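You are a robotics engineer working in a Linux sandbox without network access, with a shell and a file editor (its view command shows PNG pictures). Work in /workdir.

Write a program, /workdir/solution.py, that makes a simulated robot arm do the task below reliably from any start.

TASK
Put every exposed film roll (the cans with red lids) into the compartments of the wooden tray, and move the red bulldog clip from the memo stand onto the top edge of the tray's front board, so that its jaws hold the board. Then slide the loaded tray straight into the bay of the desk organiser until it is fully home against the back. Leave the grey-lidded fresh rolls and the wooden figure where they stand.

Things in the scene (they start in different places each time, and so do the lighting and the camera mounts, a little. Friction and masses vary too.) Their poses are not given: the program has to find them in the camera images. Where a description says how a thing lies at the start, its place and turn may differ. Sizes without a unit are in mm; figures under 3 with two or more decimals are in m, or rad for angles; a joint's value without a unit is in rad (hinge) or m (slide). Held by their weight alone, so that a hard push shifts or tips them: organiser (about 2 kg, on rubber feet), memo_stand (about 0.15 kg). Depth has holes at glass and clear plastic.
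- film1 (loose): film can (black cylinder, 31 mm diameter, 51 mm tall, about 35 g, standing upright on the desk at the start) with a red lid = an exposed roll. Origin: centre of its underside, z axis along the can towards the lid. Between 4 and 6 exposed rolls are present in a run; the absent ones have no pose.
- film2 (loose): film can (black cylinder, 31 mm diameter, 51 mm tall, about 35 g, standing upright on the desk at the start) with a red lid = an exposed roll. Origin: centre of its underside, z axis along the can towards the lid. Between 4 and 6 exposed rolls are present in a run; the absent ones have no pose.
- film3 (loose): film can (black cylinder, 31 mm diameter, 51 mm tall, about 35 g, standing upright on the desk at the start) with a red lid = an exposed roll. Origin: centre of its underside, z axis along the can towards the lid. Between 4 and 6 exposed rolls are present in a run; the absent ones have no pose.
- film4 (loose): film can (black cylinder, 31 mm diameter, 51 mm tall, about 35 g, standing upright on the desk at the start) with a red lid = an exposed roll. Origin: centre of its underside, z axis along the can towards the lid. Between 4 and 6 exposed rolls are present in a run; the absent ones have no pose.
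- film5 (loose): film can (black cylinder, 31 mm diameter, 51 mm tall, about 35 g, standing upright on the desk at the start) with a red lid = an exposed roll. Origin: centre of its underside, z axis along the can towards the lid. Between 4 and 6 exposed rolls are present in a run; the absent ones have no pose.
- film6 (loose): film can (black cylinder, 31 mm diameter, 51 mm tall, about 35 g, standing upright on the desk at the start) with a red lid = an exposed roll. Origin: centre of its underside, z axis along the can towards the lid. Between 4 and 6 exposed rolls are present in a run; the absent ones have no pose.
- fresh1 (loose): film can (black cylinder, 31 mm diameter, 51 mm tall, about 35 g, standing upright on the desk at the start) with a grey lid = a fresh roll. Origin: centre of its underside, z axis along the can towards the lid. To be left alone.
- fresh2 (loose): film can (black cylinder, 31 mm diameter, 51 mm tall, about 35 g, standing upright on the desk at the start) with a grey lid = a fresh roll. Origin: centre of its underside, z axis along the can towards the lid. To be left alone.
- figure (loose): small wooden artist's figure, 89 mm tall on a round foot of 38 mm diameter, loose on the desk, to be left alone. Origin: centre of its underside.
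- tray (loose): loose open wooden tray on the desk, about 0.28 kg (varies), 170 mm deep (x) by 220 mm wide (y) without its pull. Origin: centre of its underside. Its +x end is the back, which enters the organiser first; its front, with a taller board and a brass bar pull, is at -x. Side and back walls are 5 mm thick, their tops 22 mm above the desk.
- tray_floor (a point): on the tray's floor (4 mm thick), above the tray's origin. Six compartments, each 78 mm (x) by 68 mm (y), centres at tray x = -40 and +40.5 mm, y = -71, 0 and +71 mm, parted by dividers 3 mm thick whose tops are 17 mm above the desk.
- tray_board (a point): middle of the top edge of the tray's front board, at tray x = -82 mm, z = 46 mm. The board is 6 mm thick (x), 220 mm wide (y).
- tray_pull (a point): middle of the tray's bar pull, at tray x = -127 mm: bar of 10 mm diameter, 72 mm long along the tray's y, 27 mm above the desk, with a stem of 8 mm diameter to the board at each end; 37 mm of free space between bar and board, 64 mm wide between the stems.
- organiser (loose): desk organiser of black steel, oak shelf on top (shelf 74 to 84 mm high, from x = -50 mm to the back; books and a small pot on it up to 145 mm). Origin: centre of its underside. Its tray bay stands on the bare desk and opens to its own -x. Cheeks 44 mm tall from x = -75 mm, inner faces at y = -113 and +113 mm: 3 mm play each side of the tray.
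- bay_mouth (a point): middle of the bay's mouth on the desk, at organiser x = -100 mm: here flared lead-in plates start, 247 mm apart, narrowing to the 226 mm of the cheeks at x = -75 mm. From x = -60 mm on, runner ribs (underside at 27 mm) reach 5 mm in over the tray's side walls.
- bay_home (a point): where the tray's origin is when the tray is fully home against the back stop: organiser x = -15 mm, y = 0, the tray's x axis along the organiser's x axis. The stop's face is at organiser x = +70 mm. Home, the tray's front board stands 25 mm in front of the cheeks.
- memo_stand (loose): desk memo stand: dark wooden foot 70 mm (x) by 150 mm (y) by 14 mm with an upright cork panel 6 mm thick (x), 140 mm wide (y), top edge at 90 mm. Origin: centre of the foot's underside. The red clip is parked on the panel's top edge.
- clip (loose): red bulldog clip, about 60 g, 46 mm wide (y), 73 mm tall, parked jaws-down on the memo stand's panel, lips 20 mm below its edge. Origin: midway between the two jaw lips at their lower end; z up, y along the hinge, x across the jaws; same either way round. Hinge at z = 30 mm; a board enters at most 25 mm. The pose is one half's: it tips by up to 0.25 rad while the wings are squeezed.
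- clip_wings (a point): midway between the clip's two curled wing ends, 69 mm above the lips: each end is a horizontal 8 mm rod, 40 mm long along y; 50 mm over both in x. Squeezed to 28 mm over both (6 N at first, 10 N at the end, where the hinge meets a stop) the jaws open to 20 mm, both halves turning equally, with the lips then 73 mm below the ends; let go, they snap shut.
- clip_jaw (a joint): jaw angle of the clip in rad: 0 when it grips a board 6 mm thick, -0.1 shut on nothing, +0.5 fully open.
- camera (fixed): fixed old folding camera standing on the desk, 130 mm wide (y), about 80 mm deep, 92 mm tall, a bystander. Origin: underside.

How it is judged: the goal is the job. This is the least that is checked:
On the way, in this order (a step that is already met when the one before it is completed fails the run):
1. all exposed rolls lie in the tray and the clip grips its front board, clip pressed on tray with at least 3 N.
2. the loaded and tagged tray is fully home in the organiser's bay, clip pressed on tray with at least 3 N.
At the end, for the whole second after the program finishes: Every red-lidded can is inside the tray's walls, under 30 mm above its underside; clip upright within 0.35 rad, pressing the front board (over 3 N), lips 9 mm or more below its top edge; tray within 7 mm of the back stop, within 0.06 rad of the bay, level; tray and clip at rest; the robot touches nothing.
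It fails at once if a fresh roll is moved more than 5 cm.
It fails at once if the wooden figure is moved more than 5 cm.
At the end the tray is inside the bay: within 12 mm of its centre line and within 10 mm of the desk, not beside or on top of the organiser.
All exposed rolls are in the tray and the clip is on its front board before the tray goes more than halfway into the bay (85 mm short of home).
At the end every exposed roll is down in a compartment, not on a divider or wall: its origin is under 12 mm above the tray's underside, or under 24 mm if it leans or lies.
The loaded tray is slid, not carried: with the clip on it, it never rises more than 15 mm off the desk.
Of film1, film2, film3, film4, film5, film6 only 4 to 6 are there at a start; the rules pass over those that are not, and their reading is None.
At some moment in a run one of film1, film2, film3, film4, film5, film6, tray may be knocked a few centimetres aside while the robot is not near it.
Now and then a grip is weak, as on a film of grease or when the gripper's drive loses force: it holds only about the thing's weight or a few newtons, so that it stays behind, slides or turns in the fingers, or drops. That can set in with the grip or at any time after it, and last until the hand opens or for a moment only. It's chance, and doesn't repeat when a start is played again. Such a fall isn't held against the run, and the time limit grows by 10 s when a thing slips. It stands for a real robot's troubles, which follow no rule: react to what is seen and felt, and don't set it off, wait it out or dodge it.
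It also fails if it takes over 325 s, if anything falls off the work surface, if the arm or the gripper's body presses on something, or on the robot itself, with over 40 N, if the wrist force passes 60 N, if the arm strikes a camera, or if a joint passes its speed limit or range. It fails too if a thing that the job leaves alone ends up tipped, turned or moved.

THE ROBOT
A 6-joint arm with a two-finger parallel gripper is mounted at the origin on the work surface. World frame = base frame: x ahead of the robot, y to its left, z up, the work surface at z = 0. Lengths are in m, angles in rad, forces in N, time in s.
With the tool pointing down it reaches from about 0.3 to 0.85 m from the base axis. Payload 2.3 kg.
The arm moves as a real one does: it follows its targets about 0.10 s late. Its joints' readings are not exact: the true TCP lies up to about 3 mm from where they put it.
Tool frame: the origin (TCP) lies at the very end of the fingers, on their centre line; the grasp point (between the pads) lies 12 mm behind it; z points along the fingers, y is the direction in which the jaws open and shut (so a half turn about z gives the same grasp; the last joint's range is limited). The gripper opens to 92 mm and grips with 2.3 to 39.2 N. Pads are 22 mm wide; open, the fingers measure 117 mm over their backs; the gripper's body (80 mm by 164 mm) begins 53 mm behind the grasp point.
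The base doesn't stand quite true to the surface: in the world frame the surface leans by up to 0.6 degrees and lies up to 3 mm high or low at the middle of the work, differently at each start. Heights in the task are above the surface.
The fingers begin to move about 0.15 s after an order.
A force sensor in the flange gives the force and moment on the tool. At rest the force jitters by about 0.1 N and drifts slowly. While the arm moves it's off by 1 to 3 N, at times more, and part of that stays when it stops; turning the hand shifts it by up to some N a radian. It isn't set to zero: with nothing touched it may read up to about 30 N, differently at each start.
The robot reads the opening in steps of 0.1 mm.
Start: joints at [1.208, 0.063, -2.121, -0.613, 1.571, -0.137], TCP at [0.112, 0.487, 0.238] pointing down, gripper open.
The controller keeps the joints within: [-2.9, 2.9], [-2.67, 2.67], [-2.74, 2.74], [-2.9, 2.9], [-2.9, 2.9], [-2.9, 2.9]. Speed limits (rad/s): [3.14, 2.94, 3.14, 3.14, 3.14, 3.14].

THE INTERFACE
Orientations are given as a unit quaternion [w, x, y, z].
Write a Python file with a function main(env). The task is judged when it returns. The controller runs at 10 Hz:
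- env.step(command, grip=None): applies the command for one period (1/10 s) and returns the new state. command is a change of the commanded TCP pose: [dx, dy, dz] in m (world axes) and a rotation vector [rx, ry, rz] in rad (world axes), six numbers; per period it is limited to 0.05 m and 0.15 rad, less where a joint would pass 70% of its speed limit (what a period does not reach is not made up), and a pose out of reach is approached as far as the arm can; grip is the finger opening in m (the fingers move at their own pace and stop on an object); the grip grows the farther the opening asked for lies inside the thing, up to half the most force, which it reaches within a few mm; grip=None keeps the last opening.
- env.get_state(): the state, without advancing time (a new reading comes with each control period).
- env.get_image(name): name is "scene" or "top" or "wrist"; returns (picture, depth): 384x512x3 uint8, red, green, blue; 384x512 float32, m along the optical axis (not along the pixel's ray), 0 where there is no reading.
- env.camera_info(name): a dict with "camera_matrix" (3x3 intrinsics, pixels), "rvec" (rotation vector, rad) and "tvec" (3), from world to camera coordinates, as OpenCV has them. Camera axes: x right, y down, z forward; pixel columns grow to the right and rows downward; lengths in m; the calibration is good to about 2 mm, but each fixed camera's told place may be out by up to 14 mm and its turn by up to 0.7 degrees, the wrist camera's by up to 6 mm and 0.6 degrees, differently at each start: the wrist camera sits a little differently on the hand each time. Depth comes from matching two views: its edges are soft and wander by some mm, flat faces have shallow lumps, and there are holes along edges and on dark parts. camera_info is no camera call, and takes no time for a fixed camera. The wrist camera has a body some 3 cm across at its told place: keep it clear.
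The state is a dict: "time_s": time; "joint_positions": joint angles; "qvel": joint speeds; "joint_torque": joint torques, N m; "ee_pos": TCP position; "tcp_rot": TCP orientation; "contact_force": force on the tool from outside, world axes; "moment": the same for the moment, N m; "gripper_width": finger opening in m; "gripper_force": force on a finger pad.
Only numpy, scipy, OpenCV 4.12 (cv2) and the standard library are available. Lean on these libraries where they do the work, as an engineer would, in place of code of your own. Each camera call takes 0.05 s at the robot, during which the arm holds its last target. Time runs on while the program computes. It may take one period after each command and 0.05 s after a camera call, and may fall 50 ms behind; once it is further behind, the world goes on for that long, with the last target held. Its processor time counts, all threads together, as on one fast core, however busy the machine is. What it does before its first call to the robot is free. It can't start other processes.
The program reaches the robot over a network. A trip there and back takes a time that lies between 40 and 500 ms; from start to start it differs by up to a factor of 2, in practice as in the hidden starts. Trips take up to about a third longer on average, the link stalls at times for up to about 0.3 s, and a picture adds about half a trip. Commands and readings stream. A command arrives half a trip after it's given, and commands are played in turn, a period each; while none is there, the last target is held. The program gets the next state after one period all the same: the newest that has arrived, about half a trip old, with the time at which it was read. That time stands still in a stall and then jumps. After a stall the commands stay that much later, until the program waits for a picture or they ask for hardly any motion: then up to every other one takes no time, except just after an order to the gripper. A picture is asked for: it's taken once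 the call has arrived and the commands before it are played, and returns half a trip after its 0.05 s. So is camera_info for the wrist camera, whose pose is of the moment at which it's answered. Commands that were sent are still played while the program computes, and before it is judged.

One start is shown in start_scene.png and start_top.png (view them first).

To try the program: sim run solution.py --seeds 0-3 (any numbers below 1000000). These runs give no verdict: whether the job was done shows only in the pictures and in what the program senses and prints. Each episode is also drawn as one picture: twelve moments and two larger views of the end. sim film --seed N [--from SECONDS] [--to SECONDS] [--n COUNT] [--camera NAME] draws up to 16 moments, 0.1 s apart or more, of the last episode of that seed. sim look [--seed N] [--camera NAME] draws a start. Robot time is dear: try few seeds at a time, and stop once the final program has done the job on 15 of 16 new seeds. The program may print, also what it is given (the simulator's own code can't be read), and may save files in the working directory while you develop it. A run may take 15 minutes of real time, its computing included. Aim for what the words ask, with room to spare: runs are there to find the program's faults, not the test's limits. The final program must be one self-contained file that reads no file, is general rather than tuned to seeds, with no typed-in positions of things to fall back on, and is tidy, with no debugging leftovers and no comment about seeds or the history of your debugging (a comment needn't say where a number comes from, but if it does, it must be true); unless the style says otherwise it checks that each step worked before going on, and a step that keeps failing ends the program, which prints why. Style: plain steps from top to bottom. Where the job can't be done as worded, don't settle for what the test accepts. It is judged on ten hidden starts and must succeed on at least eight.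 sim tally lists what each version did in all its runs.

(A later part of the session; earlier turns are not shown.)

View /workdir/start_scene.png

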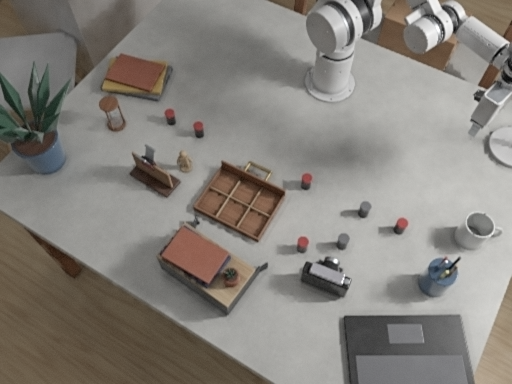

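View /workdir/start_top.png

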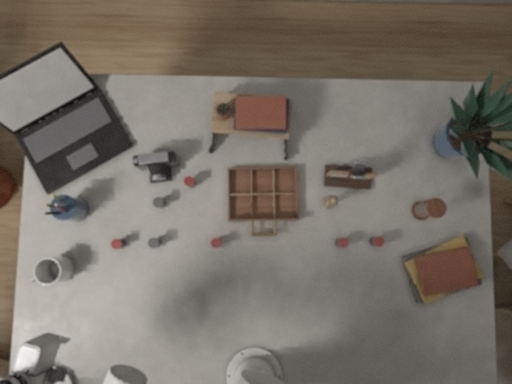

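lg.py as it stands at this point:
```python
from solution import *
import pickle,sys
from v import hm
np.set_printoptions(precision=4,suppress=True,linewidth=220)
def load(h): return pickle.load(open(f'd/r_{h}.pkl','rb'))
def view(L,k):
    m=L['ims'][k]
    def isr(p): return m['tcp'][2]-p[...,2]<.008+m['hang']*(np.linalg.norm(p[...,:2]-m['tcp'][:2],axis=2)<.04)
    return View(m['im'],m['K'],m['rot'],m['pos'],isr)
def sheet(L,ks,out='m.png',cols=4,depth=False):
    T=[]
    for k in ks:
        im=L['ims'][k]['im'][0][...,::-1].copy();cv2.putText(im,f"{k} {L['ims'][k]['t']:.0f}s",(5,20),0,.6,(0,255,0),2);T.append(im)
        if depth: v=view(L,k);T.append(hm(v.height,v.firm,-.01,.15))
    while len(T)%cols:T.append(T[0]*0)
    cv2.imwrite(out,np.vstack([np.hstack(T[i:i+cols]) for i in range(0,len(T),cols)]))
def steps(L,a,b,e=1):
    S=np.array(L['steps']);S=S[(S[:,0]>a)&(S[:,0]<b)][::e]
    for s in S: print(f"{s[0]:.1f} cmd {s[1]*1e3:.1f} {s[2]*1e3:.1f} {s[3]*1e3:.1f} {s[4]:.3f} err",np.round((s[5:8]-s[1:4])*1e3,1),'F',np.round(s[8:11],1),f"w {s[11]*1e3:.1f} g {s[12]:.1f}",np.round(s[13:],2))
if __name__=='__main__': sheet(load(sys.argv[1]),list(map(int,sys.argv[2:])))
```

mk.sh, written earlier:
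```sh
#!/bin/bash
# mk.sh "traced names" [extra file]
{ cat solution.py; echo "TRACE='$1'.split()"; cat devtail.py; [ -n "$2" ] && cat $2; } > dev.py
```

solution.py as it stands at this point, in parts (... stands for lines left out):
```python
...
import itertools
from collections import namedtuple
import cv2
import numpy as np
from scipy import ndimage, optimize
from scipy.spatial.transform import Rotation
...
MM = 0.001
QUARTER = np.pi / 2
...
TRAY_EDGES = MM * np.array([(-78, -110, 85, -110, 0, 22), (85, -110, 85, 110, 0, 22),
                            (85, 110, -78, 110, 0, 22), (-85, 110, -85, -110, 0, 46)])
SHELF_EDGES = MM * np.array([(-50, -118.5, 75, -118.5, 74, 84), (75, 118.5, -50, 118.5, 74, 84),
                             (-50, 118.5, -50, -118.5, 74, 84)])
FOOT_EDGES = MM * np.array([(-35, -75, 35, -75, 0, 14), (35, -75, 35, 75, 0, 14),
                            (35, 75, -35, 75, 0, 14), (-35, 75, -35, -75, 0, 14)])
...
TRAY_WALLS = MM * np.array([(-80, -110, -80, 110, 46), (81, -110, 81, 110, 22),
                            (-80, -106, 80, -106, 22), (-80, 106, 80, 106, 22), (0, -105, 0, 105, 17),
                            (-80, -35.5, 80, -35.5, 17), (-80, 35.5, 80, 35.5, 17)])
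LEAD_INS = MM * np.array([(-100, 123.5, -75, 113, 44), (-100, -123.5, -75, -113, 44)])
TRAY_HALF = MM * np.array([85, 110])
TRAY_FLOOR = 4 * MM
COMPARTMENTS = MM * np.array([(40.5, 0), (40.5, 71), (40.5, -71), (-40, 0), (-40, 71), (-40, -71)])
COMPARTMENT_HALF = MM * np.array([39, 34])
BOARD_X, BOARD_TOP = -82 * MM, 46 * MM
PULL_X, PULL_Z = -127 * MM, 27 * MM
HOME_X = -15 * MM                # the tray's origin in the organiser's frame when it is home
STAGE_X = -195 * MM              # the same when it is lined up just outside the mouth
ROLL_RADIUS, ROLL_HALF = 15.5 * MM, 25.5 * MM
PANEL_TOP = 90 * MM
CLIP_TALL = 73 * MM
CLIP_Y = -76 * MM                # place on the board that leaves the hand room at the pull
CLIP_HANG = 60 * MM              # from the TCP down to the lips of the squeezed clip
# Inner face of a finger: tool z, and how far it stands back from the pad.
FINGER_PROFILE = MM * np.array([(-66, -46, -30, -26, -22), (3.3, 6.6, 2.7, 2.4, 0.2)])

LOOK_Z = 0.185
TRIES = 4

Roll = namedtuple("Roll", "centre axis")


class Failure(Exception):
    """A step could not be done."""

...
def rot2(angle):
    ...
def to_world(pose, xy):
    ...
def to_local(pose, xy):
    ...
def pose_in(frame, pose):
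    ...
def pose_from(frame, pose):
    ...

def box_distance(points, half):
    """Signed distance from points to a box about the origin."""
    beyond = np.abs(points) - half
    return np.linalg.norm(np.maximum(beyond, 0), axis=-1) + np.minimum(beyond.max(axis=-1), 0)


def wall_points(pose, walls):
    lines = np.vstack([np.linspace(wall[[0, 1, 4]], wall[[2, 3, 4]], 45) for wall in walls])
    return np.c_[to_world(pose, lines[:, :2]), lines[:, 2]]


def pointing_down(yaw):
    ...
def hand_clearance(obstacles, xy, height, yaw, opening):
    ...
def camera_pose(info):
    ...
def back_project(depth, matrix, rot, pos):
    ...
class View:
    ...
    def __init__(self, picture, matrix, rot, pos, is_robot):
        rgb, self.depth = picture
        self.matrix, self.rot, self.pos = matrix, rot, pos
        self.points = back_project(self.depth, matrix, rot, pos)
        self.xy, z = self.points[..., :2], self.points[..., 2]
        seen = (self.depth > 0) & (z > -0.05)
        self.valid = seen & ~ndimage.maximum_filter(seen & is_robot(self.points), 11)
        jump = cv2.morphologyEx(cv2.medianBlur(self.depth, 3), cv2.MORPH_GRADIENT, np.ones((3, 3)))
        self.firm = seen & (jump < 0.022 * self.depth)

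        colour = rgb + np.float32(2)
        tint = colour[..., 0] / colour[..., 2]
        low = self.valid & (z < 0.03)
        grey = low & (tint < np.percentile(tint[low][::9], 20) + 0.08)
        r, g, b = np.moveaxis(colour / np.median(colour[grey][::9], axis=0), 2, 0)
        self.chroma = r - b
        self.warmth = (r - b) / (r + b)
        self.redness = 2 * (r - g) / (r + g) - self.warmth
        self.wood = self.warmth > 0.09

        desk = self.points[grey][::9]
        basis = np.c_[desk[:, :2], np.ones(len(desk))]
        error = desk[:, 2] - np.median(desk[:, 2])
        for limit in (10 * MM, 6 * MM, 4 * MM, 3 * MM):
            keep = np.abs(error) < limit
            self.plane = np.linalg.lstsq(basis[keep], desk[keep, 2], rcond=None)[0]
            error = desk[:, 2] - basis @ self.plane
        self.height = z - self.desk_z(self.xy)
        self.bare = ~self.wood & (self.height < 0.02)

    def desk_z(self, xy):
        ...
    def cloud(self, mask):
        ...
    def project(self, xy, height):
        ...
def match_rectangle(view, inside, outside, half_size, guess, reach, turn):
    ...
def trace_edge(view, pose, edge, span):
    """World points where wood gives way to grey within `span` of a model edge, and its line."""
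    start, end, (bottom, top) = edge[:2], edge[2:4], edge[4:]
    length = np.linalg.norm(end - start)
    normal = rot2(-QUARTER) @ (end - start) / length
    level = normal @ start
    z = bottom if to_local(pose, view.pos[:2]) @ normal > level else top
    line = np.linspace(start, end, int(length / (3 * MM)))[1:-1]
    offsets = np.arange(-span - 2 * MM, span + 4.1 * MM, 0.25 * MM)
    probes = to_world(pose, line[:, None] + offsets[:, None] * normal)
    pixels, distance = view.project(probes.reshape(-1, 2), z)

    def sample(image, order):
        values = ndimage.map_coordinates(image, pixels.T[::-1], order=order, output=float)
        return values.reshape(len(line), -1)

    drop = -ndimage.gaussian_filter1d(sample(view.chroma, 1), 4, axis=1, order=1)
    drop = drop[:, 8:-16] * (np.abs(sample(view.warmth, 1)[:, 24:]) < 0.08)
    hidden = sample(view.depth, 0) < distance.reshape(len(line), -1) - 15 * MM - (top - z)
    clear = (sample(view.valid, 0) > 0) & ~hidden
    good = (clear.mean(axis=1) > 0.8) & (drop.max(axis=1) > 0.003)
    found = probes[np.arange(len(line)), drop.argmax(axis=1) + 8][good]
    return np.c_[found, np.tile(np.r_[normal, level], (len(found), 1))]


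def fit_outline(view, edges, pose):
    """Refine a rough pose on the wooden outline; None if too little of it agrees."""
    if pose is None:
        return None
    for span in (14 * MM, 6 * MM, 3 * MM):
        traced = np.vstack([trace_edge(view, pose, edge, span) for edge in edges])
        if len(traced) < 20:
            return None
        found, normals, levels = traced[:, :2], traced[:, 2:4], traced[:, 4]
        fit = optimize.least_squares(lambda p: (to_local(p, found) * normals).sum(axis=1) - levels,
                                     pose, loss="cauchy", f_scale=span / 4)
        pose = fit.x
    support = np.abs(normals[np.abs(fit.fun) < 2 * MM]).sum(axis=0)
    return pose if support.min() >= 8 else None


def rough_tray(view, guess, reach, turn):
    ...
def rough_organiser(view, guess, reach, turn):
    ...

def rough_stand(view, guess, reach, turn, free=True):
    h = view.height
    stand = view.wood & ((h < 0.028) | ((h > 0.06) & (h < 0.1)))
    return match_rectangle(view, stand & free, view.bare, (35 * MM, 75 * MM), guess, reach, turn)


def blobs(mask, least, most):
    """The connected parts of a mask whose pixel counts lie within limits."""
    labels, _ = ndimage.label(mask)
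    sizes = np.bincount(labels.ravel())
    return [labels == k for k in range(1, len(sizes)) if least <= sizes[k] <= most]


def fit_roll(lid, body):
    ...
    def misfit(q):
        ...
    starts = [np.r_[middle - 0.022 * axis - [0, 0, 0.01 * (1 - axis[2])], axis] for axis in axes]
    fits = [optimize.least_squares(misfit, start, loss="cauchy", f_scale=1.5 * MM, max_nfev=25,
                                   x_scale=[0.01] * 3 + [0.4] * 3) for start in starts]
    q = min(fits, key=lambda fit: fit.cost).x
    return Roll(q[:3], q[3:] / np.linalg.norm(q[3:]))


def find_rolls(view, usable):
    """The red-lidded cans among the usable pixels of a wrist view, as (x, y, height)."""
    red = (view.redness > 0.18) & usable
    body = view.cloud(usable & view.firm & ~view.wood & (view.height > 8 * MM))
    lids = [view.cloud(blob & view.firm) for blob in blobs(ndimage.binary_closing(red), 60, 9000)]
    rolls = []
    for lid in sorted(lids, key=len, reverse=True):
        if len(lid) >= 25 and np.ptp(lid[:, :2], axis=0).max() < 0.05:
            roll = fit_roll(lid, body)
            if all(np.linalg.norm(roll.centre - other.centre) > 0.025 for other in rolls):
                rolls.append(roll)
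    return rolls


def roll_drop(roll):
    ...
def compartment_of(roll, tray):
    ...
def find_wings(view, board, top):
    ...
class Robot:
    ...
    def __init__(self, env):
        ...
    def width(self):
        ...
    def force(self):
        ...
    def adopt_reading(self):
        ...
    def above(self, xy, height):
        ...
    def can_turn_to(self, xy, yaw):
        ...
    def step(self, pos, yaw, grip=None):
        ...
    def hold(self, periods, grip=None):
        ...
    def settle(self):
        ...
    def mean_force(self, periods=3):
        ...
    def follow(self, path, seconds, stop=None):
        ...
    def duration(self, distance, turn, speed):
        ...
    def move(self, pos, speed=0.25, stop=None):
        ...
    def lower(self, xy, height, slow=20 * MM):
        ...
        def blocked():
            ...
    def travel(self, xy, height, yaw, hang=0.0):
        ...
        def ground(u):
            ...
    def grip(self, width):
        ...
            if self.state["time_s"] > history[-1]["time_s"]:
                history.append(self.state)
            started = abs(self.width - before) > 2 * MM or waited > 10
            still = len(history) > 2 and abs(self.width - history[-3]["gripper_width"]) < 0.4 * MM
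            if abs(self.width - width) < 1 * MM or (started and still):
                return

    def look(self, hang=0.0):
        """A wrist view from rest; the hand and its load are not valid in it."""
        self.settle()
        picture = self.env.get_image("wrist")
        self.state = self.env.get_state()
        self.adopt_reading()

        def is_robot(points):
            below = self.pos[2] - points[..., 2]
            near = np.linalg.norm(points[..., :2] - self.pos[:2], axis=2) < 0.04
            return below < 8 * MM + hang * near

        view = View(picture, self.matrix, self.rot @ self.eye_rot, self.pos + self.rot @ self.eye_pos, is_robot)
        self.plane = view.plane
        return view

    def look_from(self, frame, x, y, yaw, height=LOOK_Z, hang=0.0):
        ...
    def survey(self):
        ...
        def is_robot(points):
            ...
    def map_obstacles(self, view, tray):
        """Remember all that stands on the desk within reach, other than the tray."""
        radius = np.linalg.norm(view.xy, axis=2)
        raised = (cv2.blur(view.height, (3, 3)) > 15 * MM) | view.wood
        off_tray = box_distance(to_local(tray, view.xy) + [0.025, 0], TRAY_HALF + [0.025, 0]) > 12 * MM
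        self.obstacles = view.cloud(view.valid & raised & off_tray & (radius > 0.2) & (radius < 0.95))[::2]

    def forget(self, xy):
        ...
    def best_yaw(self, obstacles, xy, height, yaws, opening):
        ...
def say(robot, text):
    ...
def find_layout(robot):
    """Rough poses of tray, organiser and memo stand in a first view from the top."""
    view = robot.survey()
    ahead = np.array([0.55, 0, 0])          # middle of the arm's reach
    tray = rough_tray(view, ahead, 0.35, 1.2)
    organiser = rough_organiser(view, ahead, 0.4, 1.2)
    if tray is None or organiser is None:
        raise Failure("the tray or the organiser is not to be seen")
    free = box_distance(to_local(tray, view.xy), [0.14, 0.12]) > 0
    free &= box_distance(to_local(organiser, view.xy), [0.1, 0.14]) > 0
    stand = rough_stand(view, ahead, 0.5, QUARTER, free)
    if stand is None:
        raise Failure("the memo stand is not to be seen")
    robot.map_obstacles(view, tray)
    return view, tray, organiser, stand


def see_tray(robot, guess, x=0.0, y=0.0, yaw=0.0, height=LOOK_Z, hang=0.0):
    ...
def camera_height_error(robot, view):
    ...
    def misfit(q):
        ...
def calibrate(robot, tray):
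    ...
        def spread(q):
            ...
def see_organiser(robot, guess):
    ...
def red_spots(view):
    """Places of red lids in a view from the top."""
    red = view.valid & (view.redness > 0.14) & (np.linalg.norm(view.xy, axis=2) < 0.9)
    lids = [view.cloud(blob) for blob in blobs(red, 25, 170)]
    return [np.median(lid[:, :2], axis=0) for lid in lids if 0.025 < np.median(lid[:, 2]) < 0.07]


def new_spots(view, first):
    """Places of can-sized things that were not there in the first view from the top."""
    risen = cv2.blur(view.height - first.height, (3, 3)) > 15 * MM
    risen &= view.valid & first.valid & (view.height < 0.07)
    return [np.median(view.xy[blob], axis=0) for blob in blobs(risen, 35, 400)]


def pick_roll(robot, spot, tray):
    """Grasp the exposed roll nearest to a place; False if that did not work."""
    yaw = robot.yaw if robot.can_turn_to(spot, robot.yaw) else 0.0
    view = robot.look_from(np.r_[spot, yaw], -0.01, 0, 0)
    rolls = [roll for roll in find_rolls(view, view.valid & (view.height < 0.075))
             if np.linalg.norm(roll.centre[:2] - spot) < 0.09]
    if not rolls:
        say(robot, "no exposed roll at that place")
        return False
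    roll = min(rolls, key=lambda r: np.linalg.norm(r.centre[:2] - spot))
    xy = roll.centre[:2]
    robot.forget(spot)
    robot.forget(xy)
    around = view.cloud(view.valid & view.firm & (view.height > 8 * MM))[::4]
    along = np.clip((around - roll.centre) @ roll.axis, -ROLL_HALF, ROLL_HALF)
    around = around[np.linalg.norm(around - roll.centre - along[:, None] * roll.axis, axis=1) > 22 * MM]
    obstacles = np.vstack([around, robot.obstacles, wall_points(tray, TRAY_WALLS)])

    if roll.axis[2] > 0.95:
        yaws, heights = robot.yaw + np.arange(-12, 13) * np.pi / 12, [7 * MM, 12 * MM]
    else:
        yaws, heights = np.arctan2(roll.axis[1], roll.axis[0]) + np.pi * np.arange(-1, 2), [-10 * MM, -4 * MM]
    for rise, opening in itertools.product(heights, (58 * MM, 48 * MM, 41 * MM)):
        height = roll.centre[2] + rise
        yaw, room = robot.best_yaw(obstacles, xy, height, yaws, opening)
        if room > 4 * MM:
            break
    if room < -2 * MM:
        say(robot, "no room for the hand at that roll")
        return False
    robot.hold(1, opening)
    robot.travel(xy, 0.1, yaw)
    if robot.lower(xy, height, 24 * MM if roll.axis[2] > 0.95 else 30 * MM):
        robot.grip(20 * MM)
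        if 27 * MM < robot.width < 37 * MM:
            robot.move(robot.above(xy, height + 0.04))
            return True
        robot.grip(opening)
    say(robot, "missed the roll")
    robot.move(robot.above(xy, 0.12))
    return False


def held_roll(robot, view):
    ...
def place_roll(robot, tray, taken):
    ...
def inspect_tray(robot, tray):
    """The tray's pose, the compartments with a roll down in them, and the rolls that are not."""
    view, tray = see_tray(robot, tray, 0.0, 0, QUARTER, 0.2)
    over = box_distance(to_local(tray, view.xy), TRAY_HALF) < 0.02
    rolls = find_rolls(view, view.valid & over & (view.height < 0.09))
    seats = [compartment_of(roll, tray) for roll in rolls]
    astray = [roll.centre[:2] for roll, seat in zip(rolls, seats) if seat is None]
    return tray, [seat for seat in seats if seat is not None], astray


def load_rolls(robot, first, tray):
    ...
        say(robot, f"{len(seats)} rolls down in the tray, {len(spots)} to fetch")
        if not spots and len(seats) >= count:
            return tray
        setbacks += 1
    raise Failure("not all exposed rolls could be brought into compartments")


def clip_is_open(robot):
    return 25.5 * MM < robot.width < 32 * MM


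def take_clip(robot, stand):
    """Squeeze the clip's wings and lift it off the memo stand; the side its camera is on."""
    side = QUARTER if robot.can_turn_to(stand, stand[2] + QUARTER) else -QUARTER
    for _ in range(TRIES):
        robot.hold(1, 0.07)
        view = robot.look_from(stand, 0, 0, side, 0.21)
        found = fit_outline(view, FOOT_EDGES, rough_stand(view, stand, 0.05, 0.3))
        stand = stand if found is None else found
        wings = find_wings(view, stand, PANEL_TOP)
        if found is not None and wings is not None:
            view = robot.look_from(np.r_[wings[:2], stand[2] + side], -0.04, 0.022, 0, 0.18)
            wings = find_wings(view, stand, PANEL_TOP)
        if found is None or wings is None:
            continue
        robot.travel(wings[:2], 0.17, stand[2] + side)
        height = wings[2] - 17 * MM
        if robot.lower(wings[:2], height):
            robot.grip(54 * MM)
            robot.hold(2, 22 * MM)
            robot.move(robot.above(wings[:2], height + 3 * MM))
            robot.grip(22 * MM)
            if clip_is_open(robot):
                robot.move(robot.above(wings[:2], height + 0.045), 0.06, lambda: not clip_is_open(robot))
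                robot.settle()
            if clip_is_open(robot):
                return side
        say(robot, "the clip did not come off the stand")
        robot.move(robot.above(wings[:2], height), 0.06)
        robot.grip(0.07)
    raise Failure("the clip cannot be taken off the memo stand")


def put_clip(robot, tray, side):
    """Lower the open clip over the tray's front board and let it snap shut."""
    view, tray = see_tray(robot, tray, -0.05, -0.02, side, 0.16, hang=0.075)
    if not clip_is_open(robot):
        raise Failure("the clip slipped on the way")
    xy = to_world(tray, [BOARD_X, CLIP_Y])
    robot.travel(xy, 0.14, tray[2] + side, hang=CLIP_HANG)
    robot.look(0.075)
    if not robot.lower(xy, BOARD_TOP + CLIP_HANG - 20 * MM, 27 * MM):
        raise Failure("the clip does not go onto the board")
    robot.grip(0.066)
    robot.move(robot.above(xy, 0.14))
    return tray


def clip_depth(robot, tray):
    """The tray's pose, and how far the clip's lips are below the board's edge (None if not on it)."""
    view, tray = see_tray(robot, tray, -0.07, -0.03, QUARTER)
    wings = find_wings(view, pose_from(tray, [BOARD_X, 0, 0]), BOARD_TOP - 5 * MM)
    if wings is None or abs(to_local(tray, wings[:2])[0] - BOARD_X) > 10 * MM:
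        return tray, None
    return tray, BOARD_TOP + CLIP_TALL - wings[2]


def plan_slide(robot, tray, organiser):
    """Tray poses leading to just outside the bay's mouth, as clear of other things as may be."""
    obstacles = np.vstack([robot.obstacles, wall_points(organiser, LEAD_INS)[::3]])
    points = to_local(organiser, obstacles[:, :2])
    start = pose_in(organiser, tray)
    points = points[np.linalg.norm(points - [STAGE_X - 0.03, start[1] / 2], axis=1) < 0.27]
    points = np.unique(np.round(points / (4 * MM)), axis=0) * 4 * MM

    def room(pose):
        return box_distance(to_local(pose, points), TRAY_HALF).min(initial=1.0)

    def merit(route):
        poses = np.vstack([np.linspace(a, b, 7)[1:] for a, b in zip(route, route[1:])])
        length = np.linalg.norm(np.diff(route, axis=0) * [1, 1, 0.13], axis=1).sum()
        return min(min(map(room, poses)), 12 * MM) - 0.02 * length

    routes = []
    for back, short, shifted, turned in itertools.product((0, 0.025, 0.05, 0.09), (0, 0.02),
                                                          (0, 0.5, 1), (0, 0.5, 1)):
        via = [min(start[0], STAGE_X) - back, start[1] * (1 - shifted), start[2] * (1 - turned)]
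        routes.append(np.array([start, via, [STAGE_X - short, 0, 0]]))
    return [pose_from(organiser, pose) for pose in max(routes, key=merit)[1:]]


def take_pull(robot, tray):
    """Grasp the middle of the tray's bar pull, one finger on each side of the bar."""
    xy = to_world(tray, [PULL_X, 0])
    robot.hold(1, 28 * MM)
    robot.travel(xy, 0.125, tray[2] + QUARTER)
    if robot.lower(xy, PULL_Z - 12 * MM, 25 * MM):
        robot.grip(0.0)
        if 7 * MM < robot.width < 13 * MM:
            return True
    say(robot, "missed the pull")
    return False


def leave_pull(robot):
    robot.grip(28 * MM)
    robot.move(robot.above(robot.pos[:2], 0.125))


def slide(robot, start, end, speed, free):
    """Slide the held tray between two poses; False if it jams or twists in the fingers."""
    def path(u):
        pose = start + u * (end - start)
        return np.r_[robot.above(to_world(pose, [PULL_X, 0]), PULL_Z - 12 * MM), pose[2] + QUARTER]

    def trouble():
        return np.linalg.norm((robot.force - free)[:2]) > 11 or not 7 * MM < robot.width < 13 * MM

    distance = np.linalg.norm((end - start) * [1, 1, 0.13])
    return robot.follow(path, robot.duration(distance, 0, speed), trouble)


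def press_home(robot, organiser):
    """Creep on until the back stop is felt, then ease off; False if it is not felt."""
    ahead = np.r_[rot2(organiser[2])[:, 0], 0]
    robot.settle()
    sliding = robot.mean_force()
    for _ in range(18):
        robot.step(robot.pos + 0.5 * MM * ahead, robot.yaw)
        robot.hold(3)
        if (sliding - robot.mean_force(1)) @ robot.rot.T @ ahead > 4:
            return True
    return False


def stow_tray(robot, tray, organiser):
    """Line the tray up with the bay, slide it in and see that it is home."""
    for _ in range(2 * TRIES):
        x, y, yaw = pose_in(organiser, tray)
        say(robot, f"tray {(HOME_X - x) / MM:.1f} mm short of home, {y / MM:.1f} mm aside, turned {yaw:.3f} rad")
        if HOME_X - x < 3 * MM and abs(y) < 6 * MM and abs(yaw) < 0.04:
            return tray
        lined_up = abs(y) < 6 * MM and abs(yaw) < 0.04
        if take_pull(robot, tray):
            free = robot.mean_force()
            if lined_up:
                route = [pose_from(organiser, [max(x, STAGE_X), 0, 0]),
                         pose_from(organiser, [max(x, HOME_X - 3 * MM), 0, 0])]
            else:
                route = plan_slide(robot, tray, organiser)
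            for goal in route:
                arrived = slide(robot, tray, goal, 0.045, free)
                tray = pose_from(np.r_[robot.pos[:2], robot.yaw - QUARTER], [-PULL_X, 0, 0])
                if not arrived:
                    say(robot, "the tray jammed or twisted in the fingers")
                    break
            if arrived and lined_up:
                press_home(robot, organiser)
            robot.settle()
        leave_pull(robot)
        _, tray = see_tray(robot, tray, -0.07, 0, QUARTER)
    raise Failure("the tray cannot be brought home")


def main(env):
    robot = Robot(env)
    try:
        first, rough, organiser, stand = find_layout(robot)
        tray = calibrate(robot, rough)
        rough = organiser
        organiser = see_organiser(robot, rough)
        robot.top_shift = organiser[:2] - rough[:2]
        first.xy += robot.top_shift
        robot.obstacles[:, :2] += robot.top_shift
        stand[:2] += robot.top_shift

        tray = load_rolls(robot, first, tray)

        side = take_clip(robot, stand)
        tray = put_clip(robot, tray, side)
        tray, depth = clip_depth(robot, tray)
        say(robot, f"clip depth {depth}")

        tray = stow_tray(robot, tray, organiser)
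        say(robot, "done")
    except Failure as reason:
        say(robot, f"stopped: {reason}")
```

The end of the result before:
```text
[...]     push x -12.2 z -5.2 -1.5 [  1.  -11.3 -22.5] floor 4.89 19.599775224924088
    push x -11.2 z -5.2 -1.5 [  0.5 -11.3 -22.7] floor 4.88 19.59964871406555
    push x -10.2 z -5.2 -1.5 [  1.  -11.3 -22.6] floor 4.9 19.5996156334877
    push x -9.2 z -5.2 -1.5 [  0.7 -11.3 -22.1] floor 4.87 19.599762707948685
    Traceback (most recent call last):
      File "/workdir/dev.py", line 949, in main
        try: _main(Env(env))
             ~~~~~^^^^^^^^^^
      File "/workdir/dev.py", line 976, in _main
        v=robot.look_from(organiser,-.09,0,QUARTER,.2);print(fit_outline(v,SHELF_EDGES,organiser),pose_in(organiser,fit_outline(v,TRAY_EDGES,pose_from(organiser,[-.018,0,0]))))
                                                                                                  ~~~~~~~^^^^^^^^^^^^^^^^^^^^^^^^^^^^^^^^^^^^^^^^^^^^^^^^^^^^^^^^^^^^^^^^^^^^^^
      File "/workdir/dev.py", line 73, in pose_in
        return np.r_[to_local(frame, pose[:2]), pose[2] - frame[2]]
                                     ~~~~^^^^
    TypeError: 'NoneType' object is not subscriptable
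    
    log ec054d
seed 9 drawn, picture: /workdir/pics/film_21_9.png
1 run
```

```bash
cd /workdir; python3 - <<'E'
s=open('solution.py').read()
def rep(a,b):
    global s
    assert s.count(a)==1,a
    s=s.replace(a,b)
rep('''        self.valid = seen & ~ndimage.maximum_filter(seen & is_robot(self.points), 11)
''','''        self.robot = ndimage.maximum_filter(seen & is_robot(self.points), 11)
        self.valid = seen & ~self.robot
''')
rep('''    drop = -ndimage.gaussian_filter1d(sample(view.chroma, 1), 4, axis=1, order=1)
    drop = drop[:, 8:-16] * (np.abs(sample(view.warmth, 1)[:, 24:]) < 0.08)
    hidden = sample(view.depth, 0) < distance.reshape(len(line), -1) - 15 * MM - (top - z)
    clear = (sample(view.valid, 0) > 0) & ~hidden
    good = (clear.mean(axis=1) > 0.8) & (drop.max(axis=1) > 0.003)
    found = probes[np.arange(len(line)), drop.argmax(axis=1) + 8][good]
''','''    depth = sample(view.depth, 0)
    hidden = (depth > 0) & (depth < distance.reshape(depth.shape) - 12 * MM - 1.3 * (top - z))
    clear = ndimage.minimum_filter1d((sample(~view.robot, 0) > 0) & ~hidden, 17, axis=1)
    grey_beyond = np.abs(sample(view.warmth, 1)[:, 24:]) < 0.08
    drop = -ndimage.gaussian_filter1d(sample(view.chroma, 1), 4, axis=1, order=1)
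    drop = (drop * clear)[:, 8:-16] * grey_beyond
    found = probes[np.arange(len(line)), drop.argmax(axis=1) + 8][drop.max(axis=1) > 0.003]
''')
rep("(14 * MM, 6 * MM, 3 * MM)","(20 * MM, 6 * MM, 3 * MM)")
open('solution.py','w').write(s)
E
cat > t10.py <<'E'
from lg import *
def front(v,o):
    l=to_local(o,v.xy);k=v.valid&(np.abs(v.height-.084)<.008)&(np.abs(l[...,1])<.1)&(np.abs(l[...,0]+.05)<.03);p=l[k]
    band=np.floor(p[:,1]/.005).astype(int);return np.median(ndimage.minimum(p[:,0],band+30,np.unique(band)+30))+.05
for h,O,ks,ke in (('a96779',[0.7606,0.0568,0.0905],(6,7),(43,44,45)),('461e63',[.75,-.035,-.08],(6,7,8,9),(12,)),('ec054d',[0.7843,-0.0199,0.0594],(6,7),(-1,))):
    L=load(h);O=np.array(O)
    for k in ks:
        v=view(L,k);r=rough_organiser(v,O,.06,.2);print(h,k,pose_in(O,r),pose_in(O,fit_outline(v,SHELF_EDGES,r)),front(v,O))
    for k in ke:
        v=view(L,k);t=fit_outline(v,TRAY_EDGES,pose_from(O,[-.016,0,0]));print('  end',k,front(v,O),t if t is None else (pose_in(O,t),[len(trace_edge(v,t,e,.003)) for e in TRAY_EDGES],to_local(O,t[:2])[0]-front(v,O)))
L=load('a96779');T=[]
for k in (1,2,3,4,9,11,13,15,17,19,25,39,40,41):
    v=view(L,k);t=fit_outline(v,TRAY_EDGES,rough_tray(v,np.array([.55,.05,.28]),.1,.5));print(k,t,[len(trace_edge(v,t,e,.003)) for e in TRAY_EDGES])
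for k in (39,40):
    m=L['ims'][k];v=view(L,k);q=(v.points[v.firm]-m['tcp'])@m['trot'];q=q[(np.abs(q[:,1])<.012)&(q[:,2]<.07)&(q[:,2]>-.04)]
    im=np.zeros((600,500,3),np.uint8);im[((q[:,2]+.04)*5000).astype(int),np.clip(q[:,0]*5000+250,0,499).astype(int)]=255;im[200]=im[:,250]=(0,255,0);T.append(im)
cv2.imwrite('m.png',np.hstack(T))
E
python3 t10.py
```

View /workdir/m.png

```text
a96779 6 [-0.0013 -0.0091 -0.    ] [ 0.0003 -0.0012 -0.0011] 0.00031378580672773715
a96779 7 [ 0.0002  0.0069 -0.    ] [-0.0003  0.0003  0.0007] 0.0015555208145202615
  end 43 0.011466755918967661 (array([-0.0112, -0.0005, -0.0007]), [3, 0, 16, 46], np.float64(-0.022712374529122014))
  end 44 0.011531866991894762 (array([-0.0114,  0.0145, -0.0021]), [0, 0, 35, 42], np.float64(-0.02294388569642091))
  end 45 0.01188283988121562 (array([-0.0112,  0.013 ,  0.0007]), [0, 0, 34, 47], np.float64(-0.023119740209135774))
461e63 6 [ 0.0004 -0.0116  0.05  ] [ 0.0003 -0.0008  0.0011] 7.682593788729819e-05
461e63 7 [-0.0015  0.0129 -0.    ] [-0.0003  0.0011 -0.001 ] 0.0013721866666671079
461e63 8 [ 0.0004 -0.011  -0.    ] [ 0.0002 -0.001   0.0012] 9.18610213213461e-05
461e63 9 [-0.0012  0.0089 -0.    ] [-0.0003  0.0011 -0.0011] 0.001490169420351288
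  end 12 0.0021367074476106238 (array([-0.0207, -0.0002, -0.0017]), [1, 0, 15, 64], np.float64(-0.022878584467335823))
ec054d 6 [-0.001  -0.0087 -0.    ] [-0.     -0.001   0.0009] 0.0003133356577306873
ec054d 7 [ 0.0002  0.0113 -0.    ] [-0.0001  0.001  -0.0008] 0.001298550450459679
  end -1 0.007755259607984344 None
1 [0.5489 0.0464 0.2821] [32, 71, 52, 65]
2 [0.5491 0.0457 0.2824] [52, 71, 52, 44]
3 [0.5488 0.0542 0.282 ] [52, 71, 52, 48]
4 [0.5572 0.0546 0.2817] [52, 71, 49, 43]
9 [0.5533 0.0501 0.2773] [20, 70, 52, 48]
11 [0.5532 0.0501 0.2776] [14, 71, 52, 49]
13 [0.5532 0.0501 0.2774] [16, 71, 52, 48]
15 [0.5533 0.0502 0.2775] [52, 71, 52, 22]
17 [0.5532 0.0502 0.2773] [52, 71, 52, 23]
19 [0.5532 0.0501 0.2781] [35, 71, 52, 44]
25 [0.5531 0.0502 0.2782] [36, 71, 52, 45]
39 [0.5532 0.05   0.2778] [35, 71, 52, 41]
40 [0.553  0.05   0.2773] [49, 56, 0, 36]
41 [0.5527 0.0499 0.2744] [37, 71, 52, 48]
```

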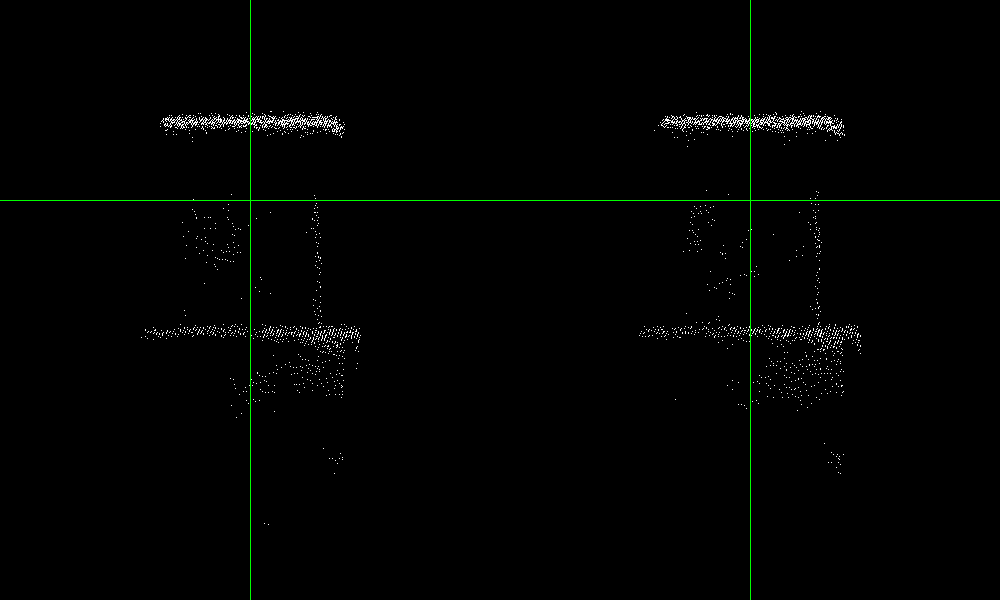

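```bash
cd /workdir; python3 - <<'E'
s=open('solution.py').read()
def rep(a,b):
    global s
    assert s.count(a)==1,a
    s=s.replace(a,b)
def between(a,b,new):
    global s
    i=s.index(a);j=s.index(b,i) if b else len(s);s=s[:i]+new+s[j:]

rep('''CLIP_HANG = 60 * MM              # from the TCP down to the lips of the squeezed clip
''','''WINGS_IN_HAND = 16 * MM          # from the TCP up to the top of the held wing ends
CLIP_HANG = 60 * MM              # from the TCP down to the lips of the squeezed clip
''')
rep('''LOOK_Z = 0.185
''','''LOOK_Z = 0.185
FIRM_GRIP = 15.0                 # N on a pad; a sound grip gives nearly 20
''')
rep('''def blobs(mask''','''def fit_front(view, guess):
    """The tray's pose from its front board and pull alone, for when the shelf hides the rest."""
    x, y = np.moveaxis(to_local(guess, view.xy), 2, 0)
    wood = view.valid & view.firm & view.wood & (view.redness < 0.15) & (np.abs(y) < 0.105)
    board = wood & (np.abs(view.height - BOARD_TOP) < 2.5 * MM) & (np.abs(x - BOARD_X) < 0.022)
    pull = wood & (np.abs(view.height - PULL_Z - 3 * MM) < 4 * MM) & (np.abs(x - PULL_X) < 0.022)
    if board.sum() < 100 or pull.sum() < 100:
        return None
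    line = optimize.least_squares(lambda q: q[0] + q[1] * y[board] - x[board], [BOARD_X, 0],
                                  loss="cauchy", f_scale=3 * MM).x
    front = np.array([line[0], 0, -np.arctan(line[1])])
    middle = np.percentile(to_local(front, np.c_[x[pull], y[pull]])[:, 1], [3, 97]).mean()
    return pose_from(guess, pose_from(front, [-BOARD_X, middle, 0]))


def follow_shelf(view, organiser):
    """The organiser's pose, moved along its x axis to where the shelf's front edge is now seen."""
    local = to_local(organiser, view.xy)
    top = view.valid & (np.abs(view.height - 84 * MM) < 8 * MM)
    x, y = local[top & (box_distance(local - [-0.04, 0.025], [0.025, 0.075]) < 0)].T
    if len(x) < 200:
        return organiser
    strips = ((y + 0.1) / (5 * MM)).astype(int)
    edge = np.median(ndimage.minimum(x, strips, np.unique(strips))) - 1.3 * MM    # depth rounds it off
    return pose_from(organiser, [edge + 50 * MM, 0, 0])


def blobs(mask''')
rep('''        if len(lid) >= 25 and np.ptp(lid[:, :2], axis=0).max() < 0.05:''','''        if len(lid) >= 25 and np.ptp(lid[:, :2], axis=0).max() < 0.05 and np.median(lid[:, 2]) < 0.075:''')
rep('''def find_rolls(view, usable):
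    """The red-lidded cans among the usable pixels of a wrist view, as (x, y, height)."""
    red = (view.redness > 0.18) & usable
    body = view.cloud(usable & view.firm''','''def find_rolls(view):
    """The red-lidded cans in a wrist view, their centres as (x, y, height)."""
    red = view.valid & (view.redness > 0.18)
    body = view.cloud(view.valid & view.firm''')
rep("find_rolls(view, view.valid & (view.height < 0.075))\n             if","find_rolls(view) if")
rep('''    view, tray = see_tray(robot, tray, 0.0, 0, QUARTER, 0.2)
    over = box_distance(to_local(tray, view.xy), TRAY_HALF) < 0.02
    rolls = find_rolls(view, view.valid & over & (view.height < 0.09))
''','''    robot.hold(1, 0.092)
    view, tray = see_tray(robot, tray, -0.015, -0.025, QUARTER, 0.225)
    rolls = [roll for roll in find_rolls(view) if tray_distance(tray, roll.centre[:2]) < 0.01]
''')
rep('''def wall_points(''','''def tray_distance(tray, xy):
    """Signed distance to the rectangle round the tray and its pull."""
    return box_distance(to_local(tray, xy) + [0.024, 0], TRAY_HALF + [0.024, 0])


def wall_points(''')
rep("box_distance(to_local(tray, view.xy) + [0.025, 0], TRAY_HALF + [0.025, 0]) > 12 * MM","tray_distance(tray, view.xy) > 12 * MM")
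rep("free = box_distance(to_local(tray, view.xy), [0.14, 0.12]) > 0","free = tray_distance(tray, view.xy) > 0.01")
between("def new_spots","def pick_roll",'''def new_spots(view, first):
    """Places of can-sized things that were not there, or were exposed rolls, in the first view."""
    before = cv2.blur(np.where(first.valid, first.height, 0), (3, 3))
    for spot in red_spots(first):
        before[np.linalg.norm(first.xy - spot, axis=2) < 0.035] = 0
    now = cv2.blur(np.where(view.valid, view.height, 0), (3, 3))
    risen = (now > 15 * MM) & (now < 0.07) & (ndimage.maximum_filter(before, 5) < 15 * MM)
    risen &= view.valid & ~first.robot & ~view.wood & (np.linalg.norm(view.xy, axis=2) < 0.85)
    return [np.median(view.xy[blob], axis=0) for blob in blobs(risen, 30, 400)]


''')
rep('''        robot.grip(20 * MM)
        if 27 * MM < robot.width < 37 * MM:
''','''        if robot.squeeze(20 * MM, opening) and 27 * MM < robot.width < 37 * MM:
''')
rep('''    def look(self''','''    def squeeze(self, width, opening):
        """Close on a thing, and open and close anew while the grip feels weak; whether it is firm."""
        for _ in range(3):
            self.grip(width)
            if self.state["gripper_force"] > FIRM_GRIP or self.width < width + 2 * MM:
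                break
            self.grip(opening)
        return self.state["gripper_force"] > FIRM_GRIP

    def look(self''')
between("def clip_is_open","def plan_slide",'''def clip_is_open(robot):
    return 25.5 * MM < robot.width < 32 * MM


def see_parked_clip(robot, stand):
    """The wing ends of the clip on the memo stand, and the stand's yaw."""
    robot.hold(1, 0.07)
    side = QUARTER if robot.can_turn_to(stand, stand[2] + QUARTER) else -QUARTER
    for attempt in range(TRIES):
        view = robot.look_from(stand, 0, -0.01 * np.sign(side), side, 0.22 + 0.015 * attempt)
        rough = rough_stand(view, stand, 0.05, 0.3)
        stand = stand if rough is None else rough
        found = fit_outline(view, FOOT_EDGES, rough)
        wings = None if found is None else find_wings(view, found, PANEL_TOP)
        if wings is not None:
            view = robot.look_from(np.r_[wings[:2], found[2] + side], -0.04, 0.022, 0, 0.18)
            wings = find_wings(view, found, PANEL_TOP)
        if wings is not None:
            return wings, found[2] + side
    raise Failure("the clip is not to be seen on the memo stand")


def see_placed_clip(robot, tray):
    """The tray's pose, and the wing ends of the clip on its front board or None."""
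    robot.hold(1, 0.07)
    view, tray = see_tray(robot, tray, BOARD_X - 0.015, CLIP_Y + 0.01, QUARTER)
    return tray, find_wings(view, pose_from(tray, [BOARD_X, 0, 0]), BOARD_TOP)


def squeeze_wings(robot):
    """Close on the wing ends, rising by as much as the lips move away from them."""
    robot.hold(2, 22 * MM)
    robot.move(robot.pos + [0, 0, 3 * MM])
    robot.grip(22 * MM)


def take_clip(robot, wings, yaw):
    """Squeeze the clip open and lift it off its board; False if it stays behind."""
    def left_behind():
        return robot.width < 25.5 * MM or 47 * MM < robot.width < 52.5 * MM

    xy, height = wings[:2], wings[2] - WINGS_IN_HAND - 1 * MM
    robot.travel(xy, wings[2] + 0.025, yaw)
    if robot.lower(xy, height):
        robot.grip(54 * MM)
        squeeze_wings(robot)
        if clip_is_open(robot) and robot.state["gripper_force"] > FIRM_GRIP:
            robot.move(robot.above(xy, height + 0.036), 0.04, left_behind)
            robot.settle()
            if not left_behind():
                return True
    say(robot, "the clip did not come off")
    robot.grip(0.07)
    robot.move(robot.above(xy, wings[2] + 0.05))
    return False


def clip_slip(robot, view):
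    """How far the held clip has slid down in the fingers, and how far it has turned."""
    x, y, z = ((view.points[view.firm] - robot.pos) @ robot.rot).T
    rods = (np.abs(x) < 0.025) & (np.abs(y) < robot.width / 2 - 2 * MM) & (z > -0.028) & (z < 0.002)
    if robot.width < 25.5 * MM or rods.sum() < 50:
        raise Failure("the clip has fallen out of the hand")
    fit = optimize.least_squares(lambda q: q[0] + q[1] * x[rods] - z[rods], [np.median(z[rods]), 0],
                                 loss="cauchy", f_scale=1 * MM)
    return fit.x[0] + WINGS_IN_HAND, fit.x[1]


def regrip_clip(robot, tray, hang):
    """Stand the clip's lips on bare desk in front of the tray, ease the fingers off and close anew."""
    places = [to_world(tray, [x, y]) for x in (-0.19, -0.15) for y in (0, -0.05, 0.05, -0.1, 0.1)]
    places = [xy for xy in places if np.linalg.norm(xy) > 0.3 and tray_distance(tray, xy) > 0.035]
    if not places:
        raise Failure("there is no place to take a new hold of the clip")
    xy = max(places, key=lambda p: np.linalg.norm(robot.obstacles[:, :2] - p, axis=1).min())
    robot.travel(xy, 0.13, robot.yaw, hang=0.07)
    robot.lower(xy, hang - (4 * MM if robot.width > 0.04 else 0))
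    robot.grip(58 * MM)
    robot.move(robot.above(xy, CLIP_HANG - 3 * MM))
    robot.settle()
    squeeze_wings(robot)
    robot.move(robot.above(xy, 0.14))


def put_clip(robot, tray):
    """Lower the open clip over the tray's front board and let it snap shut; the tray's pose."""
    side = np.copysign(QUARTER, robot.yaw - tray[2])
    for _ in range(TRIES):
        view, tray = see_tray(robot, tray, BOARD_X, CLIP_Y, side, 0.15, hang=0.075)
        slid, turned = clip_slip(robot, view)
        if clip_is_open(robot) and slid < 7 * MM and abs(turned) < 0.1:
            xy = to_world(tray, [BOARD_X, CLIP_Y])
            robot.travel(xy, 0.14, tray[2] + side, hang=CLIP_HANG)
            robot.move(robot.above(xy, BOARD_TOP + CLIP_HANG + 0.015))
            robot.settle()
            if clip_is_open(robot) and robot.lower(xy, BOARD_TOP + CLIP_HANG + slid - 20.5 * MM, 27 * MM):
                robot.grip(0.066)
                robot.move(robot.above(xy, 0.15))
                return tray
            say(robot, "the clip did not go onto the board")
            if 47 * MM < robot.width < 52.5 * MM:
                robot.grip(0.066)
                robot.move(robot.above(xy, 0.15))
                return tray
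            robot.move(robot.above(xy, 0.15))
        else:
            say(robot, "the clip has slipped in the fingers")
            regrip_clip(robot, tray, CLIP_HANG + slid)
    raise Failure("the clip cannot be brought onto the board")


def move_clip(robot, stand, tray):
    """Take the clip from the memo stand to the tray, and see that it sits deep on the board."""
    for _ in range(TRIES):
        if take_clip(robot, *see_parked_clip(robot, stand)):
            break
    else:
        raise Failure("the clip cannot be taken off the memo stand")
    tray = put_clip(robot, tray)
    for _ in range(TRIES):
        tray, wings = see_placed_clip(robot, tray)
        if wings is None:
            raise Failure("the clip is not on the tray's front board")
        depth = BOARD_TOP + CLIP_TALL - wings[2]
        say(robot, f"the clip's lips are {depth / MM:.0f} mm below the board's edge")
        if depth > 12 * MM and abs(to_local(tray, wings[:2])[1]) > 69 * MM:
            return tray
        if take_clip(robot, wings, tray[2] + QUARTER):
            tray = put_clip(robot, tray)
    raise Failure("the clip does not sit well on the board")


''')
between("def take_pull",None,'''def take_pull(robot, tray):
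    """Grasp the middle of the tray's bar pull, one finger on each side of the bar."""
    xy = to_world(tray, [PULL_X, 0])
    robot.hold(1, 28 * MM)
    robot.travel(xy, 0.125, tray[2] + QUARTER)
    if robot.lower(xy, PULL_Z - 12 * MM, 25 * MM) and robot.squeeze(0.0, 28 * MM) and robot.width < 13 * MM:
        return True
    say(robot, "missed the pull")
    return False


def held_tray(robot):
    return pose_from(np.r_[robot.pos[:2], robot.yaw - QUARTER], [-PULL_X, 0, 0])


def slide(robot, goal, free):
    """Slide the held tray to a pose; False if it jams or twists in the fingers."""
    start, loads = held_tray(robot), [0.0]

    def path(u):
        pose = start + u * (goal - start)
        return np.r_[robot.above(to_world(pose, [PULL_X, 0]), PULL_Z - 12 * MM), pose[2] + QUARTER]

    def trouble():
        loads.append(np.linalg.norm((robot.force - free)[:2]))
        return min(loads[-2:]) > 7.5 or not 7 * MM < robot.width < 12 * MM

    distance = np.linalg.norm((goal - start) * [1, 1, 0.13])
    return robot.follow(path, robot.duration(distance, 0, 0.045), trouble)


def press_home(robot, organiser, free):
    """Creep the last stretch until the back is felt.

    The organiser's low rear feet stand 6 mm into the bay's corners. Bearing down on the pull
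    tips the tray's back edge up, under the runner ribs, far enough to pass over them.
    """
    robot.settle()
    for _ in range(40):
        robot.step(robot.pos - [0, 0, 0.2 * MM], robot.yaw)
        if free[2] - robot.force[2] > 21:
            break
    robot.hold(5)
    ahead = np.r_[rot2(organiser[2])[:, 0], 0]
    start, sliding = robot.state["ee_pos"], []
    while pose_in(organiser, held_tray(robot))[0] < HOME_X + 1 * MM:
        robot.step(robot.pos + 0.25 * MM * ahead, robot.yaw)
        push = free[1] - robot.force[1]
        if (robot.state["ee_pos"] - start) @ ahead < 3.5 * MM:
            sliding.append(push)
        elif push > np.mean(sliding[-6:]) + 3.5:
            break


def stow_tray(robot, tray, organiser):
    """Line the tray up with the bay, slide it in and see that it is home."""
    for _ in range(2 * TRIES):
        x, y, yaw = pose_in(organiser, tray)
        say(robot, f"tray {(HOME_X - x) / MM:.1f} mm short of home, {y / MM:.1f} mm aside, turned {yaw:.3f} rad")
        lined_up = abs(y) < 5 * MM and abs(yaw) < 0.035
        if lined_up and HOME_X - x < 3 * MM:
            return tray
        if lined_up:
            route = [pose_from(organiser, [min(max(x, STAGE_X), HOME_X - 14 * MM), 0, 0]),
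                     pose_from(organiser, [HOME_X - 14 * MM, 0, 0])]
        else:
            route = plan_slide(robot, tray, organiser)
        if take_pull(robot, tray):
            free = robot.mean_force()
            if not all(slide(robot, goal, free) for goal in route):
                say(robot, "the tray jammed or twisted in the fingers")
            elif lined_up:
                press_home(robot, organiser, free)
            robot.settle()
            tray = held_tray(robot)
        robot.grip(28 * MM)
        robot.move(robot.above(robot.pos[:2], 0.125))

        if pose_in(organiser, tray)[0] < -0.16:
            _, tray = see_tray(robot, tray, -0.07, 0, QUARTER)
        else:
            view = robot.look_from(tray, -0.075, -0.02, QUARTER, 0.19)
            tray, organiser = fit_front(view, tray), follow_shelf(view, organiser)
            if tray is None:
                raise Failure("the tray's front is not to be seen at the bay")
    raise Failure("the tray cannot be brought home")


def main(env):
    robot = Robot(env)
    try:
        first, tray, rough, stand = find_layout(robot)
        tray = calibrate(robot, tray)
        organiser = see_organiser(robot, rough)
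        robot.top_shift = organiser[:2] - rough[:2]
        first.xy += robot.top_shift
        robot.obstacles[:, :2] += robot.top_shift
        stand[:2] += robot.top_shift

        tray = load_rolls(robot, first, tray)
        tray = move_clip(robot, stand, tray)
        tray = stow_tray(robot, tray, organiser)
        say(robot, "done")
    except Failure as reason:
        say(robot, f"stopped: {reason}")
''')
open('solution.py','w').write(s)
E
cat > t10.py <<'E'
from lg import *
for h,O,ke in (('a96779',[0.7606,0.0568,0.0905],(43,44,45)),('461e63',[.75,-.035,-.08],(12,)),('ec054d',[0.7843,-0.0199,0.0594],(-1,))):
    L=load(h);O=np.array(O)
    for k in ke:
        v=view(L,k);o=follow_shelf(v,O);t=fit_front(v,pose_from(O,[-.016,0.002,0.01]));print(pose_in(O,o),pose_in(o,t))
L=load('a96779');v=view(L,42);print(fit_front(v,np.array([.55,.04,.1])))
E
python3 t10.py; ./mk.sh "see_organiser held_roll find_wings clip_slip follow_shelf new_spots"; sim run dev.py --seeds 2-3
```

```text
[0.0102 0.     0.    ] [-0.0204  0.0016  0.0054]
[ 0.01 -0.    0.  ] [-0.0201  0.0009  0.0027]
[ 0.0109 -0.      0.    ] [-0.0203  0.0016  0.0035]
[ 0.0008 -0.      0.    ] [-0.0206  0.0014 -0.0006]
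seed 2: ran (146.39 s, 2.11 s of it while the program computed)
  peaks (forces smoothed over 0.04 s; joint_speed as a share of its limit): {'wrist_N': 30.94, 'joint_speed': 0.41}
  printed:
          . see_organiser 7 16.2 [ 0.7752 -0.0187 -0.0759]
      16.3 s  5 exposed rolls on the desk
          . held_roll 9 24.7 Roll(centre=array([ 0.0004, -0.0003, -0.0078]), axis=array([0., 0., 1.]))
          . held_roll 11 38.3 Roll(centre=array([ 0.0007, -0.0002, -0.008 ]), axis=array([0., 0., 1.]))
          . held_roll 13 51.9 Roll(centre=array([ 0.0003, -0.0003, -0.008 ]), axis=array([0., 0., 1.]))
          . held_roll 15 66.2 Roll(centre=array([ 0.0008, -0.0002, -0.0078]), axis=array([0., 0., 1.]))
          . held_roll 17 81.8 Roll(centre=array([ 0.0012, -0.0002, -0.0078]), axis=array([0., 0., 1.]))
      92.6 s  5 rolls down in the tray, 0 to fetch
          . find_wings 20 94.7 [ 0.6338 -0.3185  0.1416]
          . find_wings 21 96.0 [ 0.6333 -0.3186  0.1416]
          . clip_slip 22 104.3 (np.float64(0.0007860352689404177), np.float64(0.006492802435926629))
          . find_wings 23 110.9 [0.437  0.0029 0.1042]
     111.1 s  the clip's lips are 15 mm below the board's edge
     111.1 s  tray 222.0 mm short of home, 40.6 mm aside, turned -0.339 rad
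     121.0 s  tray 200.1 mm short of home, -0.7 mm aside, turned 0.000 rad
          . follow_shelf 25 144.8 [ 0.7745 -0.0187 -0.0759]
     145.0 s  tray -0.4 mm short of home, 1.0 mm aside, turned -0.001 rad
     145.0 s  done
    log ba47c5
seed 3: ran (146.88 s, 2.48 s of it while the program computed)
  peaks (forces smoothed over 0.04 s; joint_speed as a share of its limit): {'wrist_N': 32.7, 'joint_speed': 0.4}
  printed:
          . see_organiser 7 17.2 [0.7601 0.0185 0.0218]
      17.5 s  5 exposed rolls on the desk
          . held_roll 9 26.3 Roll(centre=array([ 0.0011, -0.0003, -0.0078]), axis=array([0., 0., 1.]))
          . held_roll 12 40.1 Roll(centre=array([ 0.001 , -0.0003, -0.0073]), axis=array([0., 0., 1.]))
          . held_roll 14 52.7 Roll(centre=array([ 0.0011, -0.0003, -0.0083]), axis=array([0., 0., 1.]))
          . held_roll 16 66.2 Roll(centre=array([ 0.0009, -0.0003, -0.0071]), axis=array([0., 0., 1.]))
          . held_roll 18 82.6 Roll(centre=array([ 0.0016, -0.0004, -0.0074]), axis=array([0., 0., 1.]))
      94.2 s  5 rolls down in the tray, 0 to fetch
          . find_wings 21 96.4 [ 0.5968 -0.3172  0.1423]
          . find_wings 22 97.6 [ 0.5965 -0.3165  0.1426]
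          . clip_slip 23 105.8 (np.float64(0.0009774352641165225), np.float64(0.012589333893319624))
          . find_wings 24 112.5 [ 0.4423 -0.0232  0.1036]
     112.7 s  the clip's lips are 15 mm below the board's edge
     112.7 s  tray 222.8 mm short of home, 42.5 mm aside, turned 0.023 rad
     122.5 s  tray 199.5 mm short of home, 2.3 mm aside, turned 0.016 rad
          . follow_shelf 26 145.2 [0.7587 0.0184 0.0218]
     145.4 s  tray -0.6 mm short of home, 0.4 mm aside, turned -0.002 rad
     145.4 s  done
    log f14f85
seed 2 drawn, picture: /workdir/pics/film_23_2.png
seed 3 drawn, picture: /workdir/pics/film_23_3.png
2 run
Traceback (most recent call last):
  File "/workdir/t10.py", line 5, in <module>
    v=view(L,k);o=follow_shelf(v,O);t=fit_front(v,pose_from(O,[-.016,0.002,0.01]));print(pose_in(O,o),pose_in(o,t))
                                                                                                      ~~~~~~~^^^^^
  File "/workdir/solution.py", line 75, in pose_in
    return np.r_[to_local(frame, pose[:2]), pose[2] - frame[2]]
                                 ~~~~^^^^
TypeError: 'NoneType' object is not subscriptable
```

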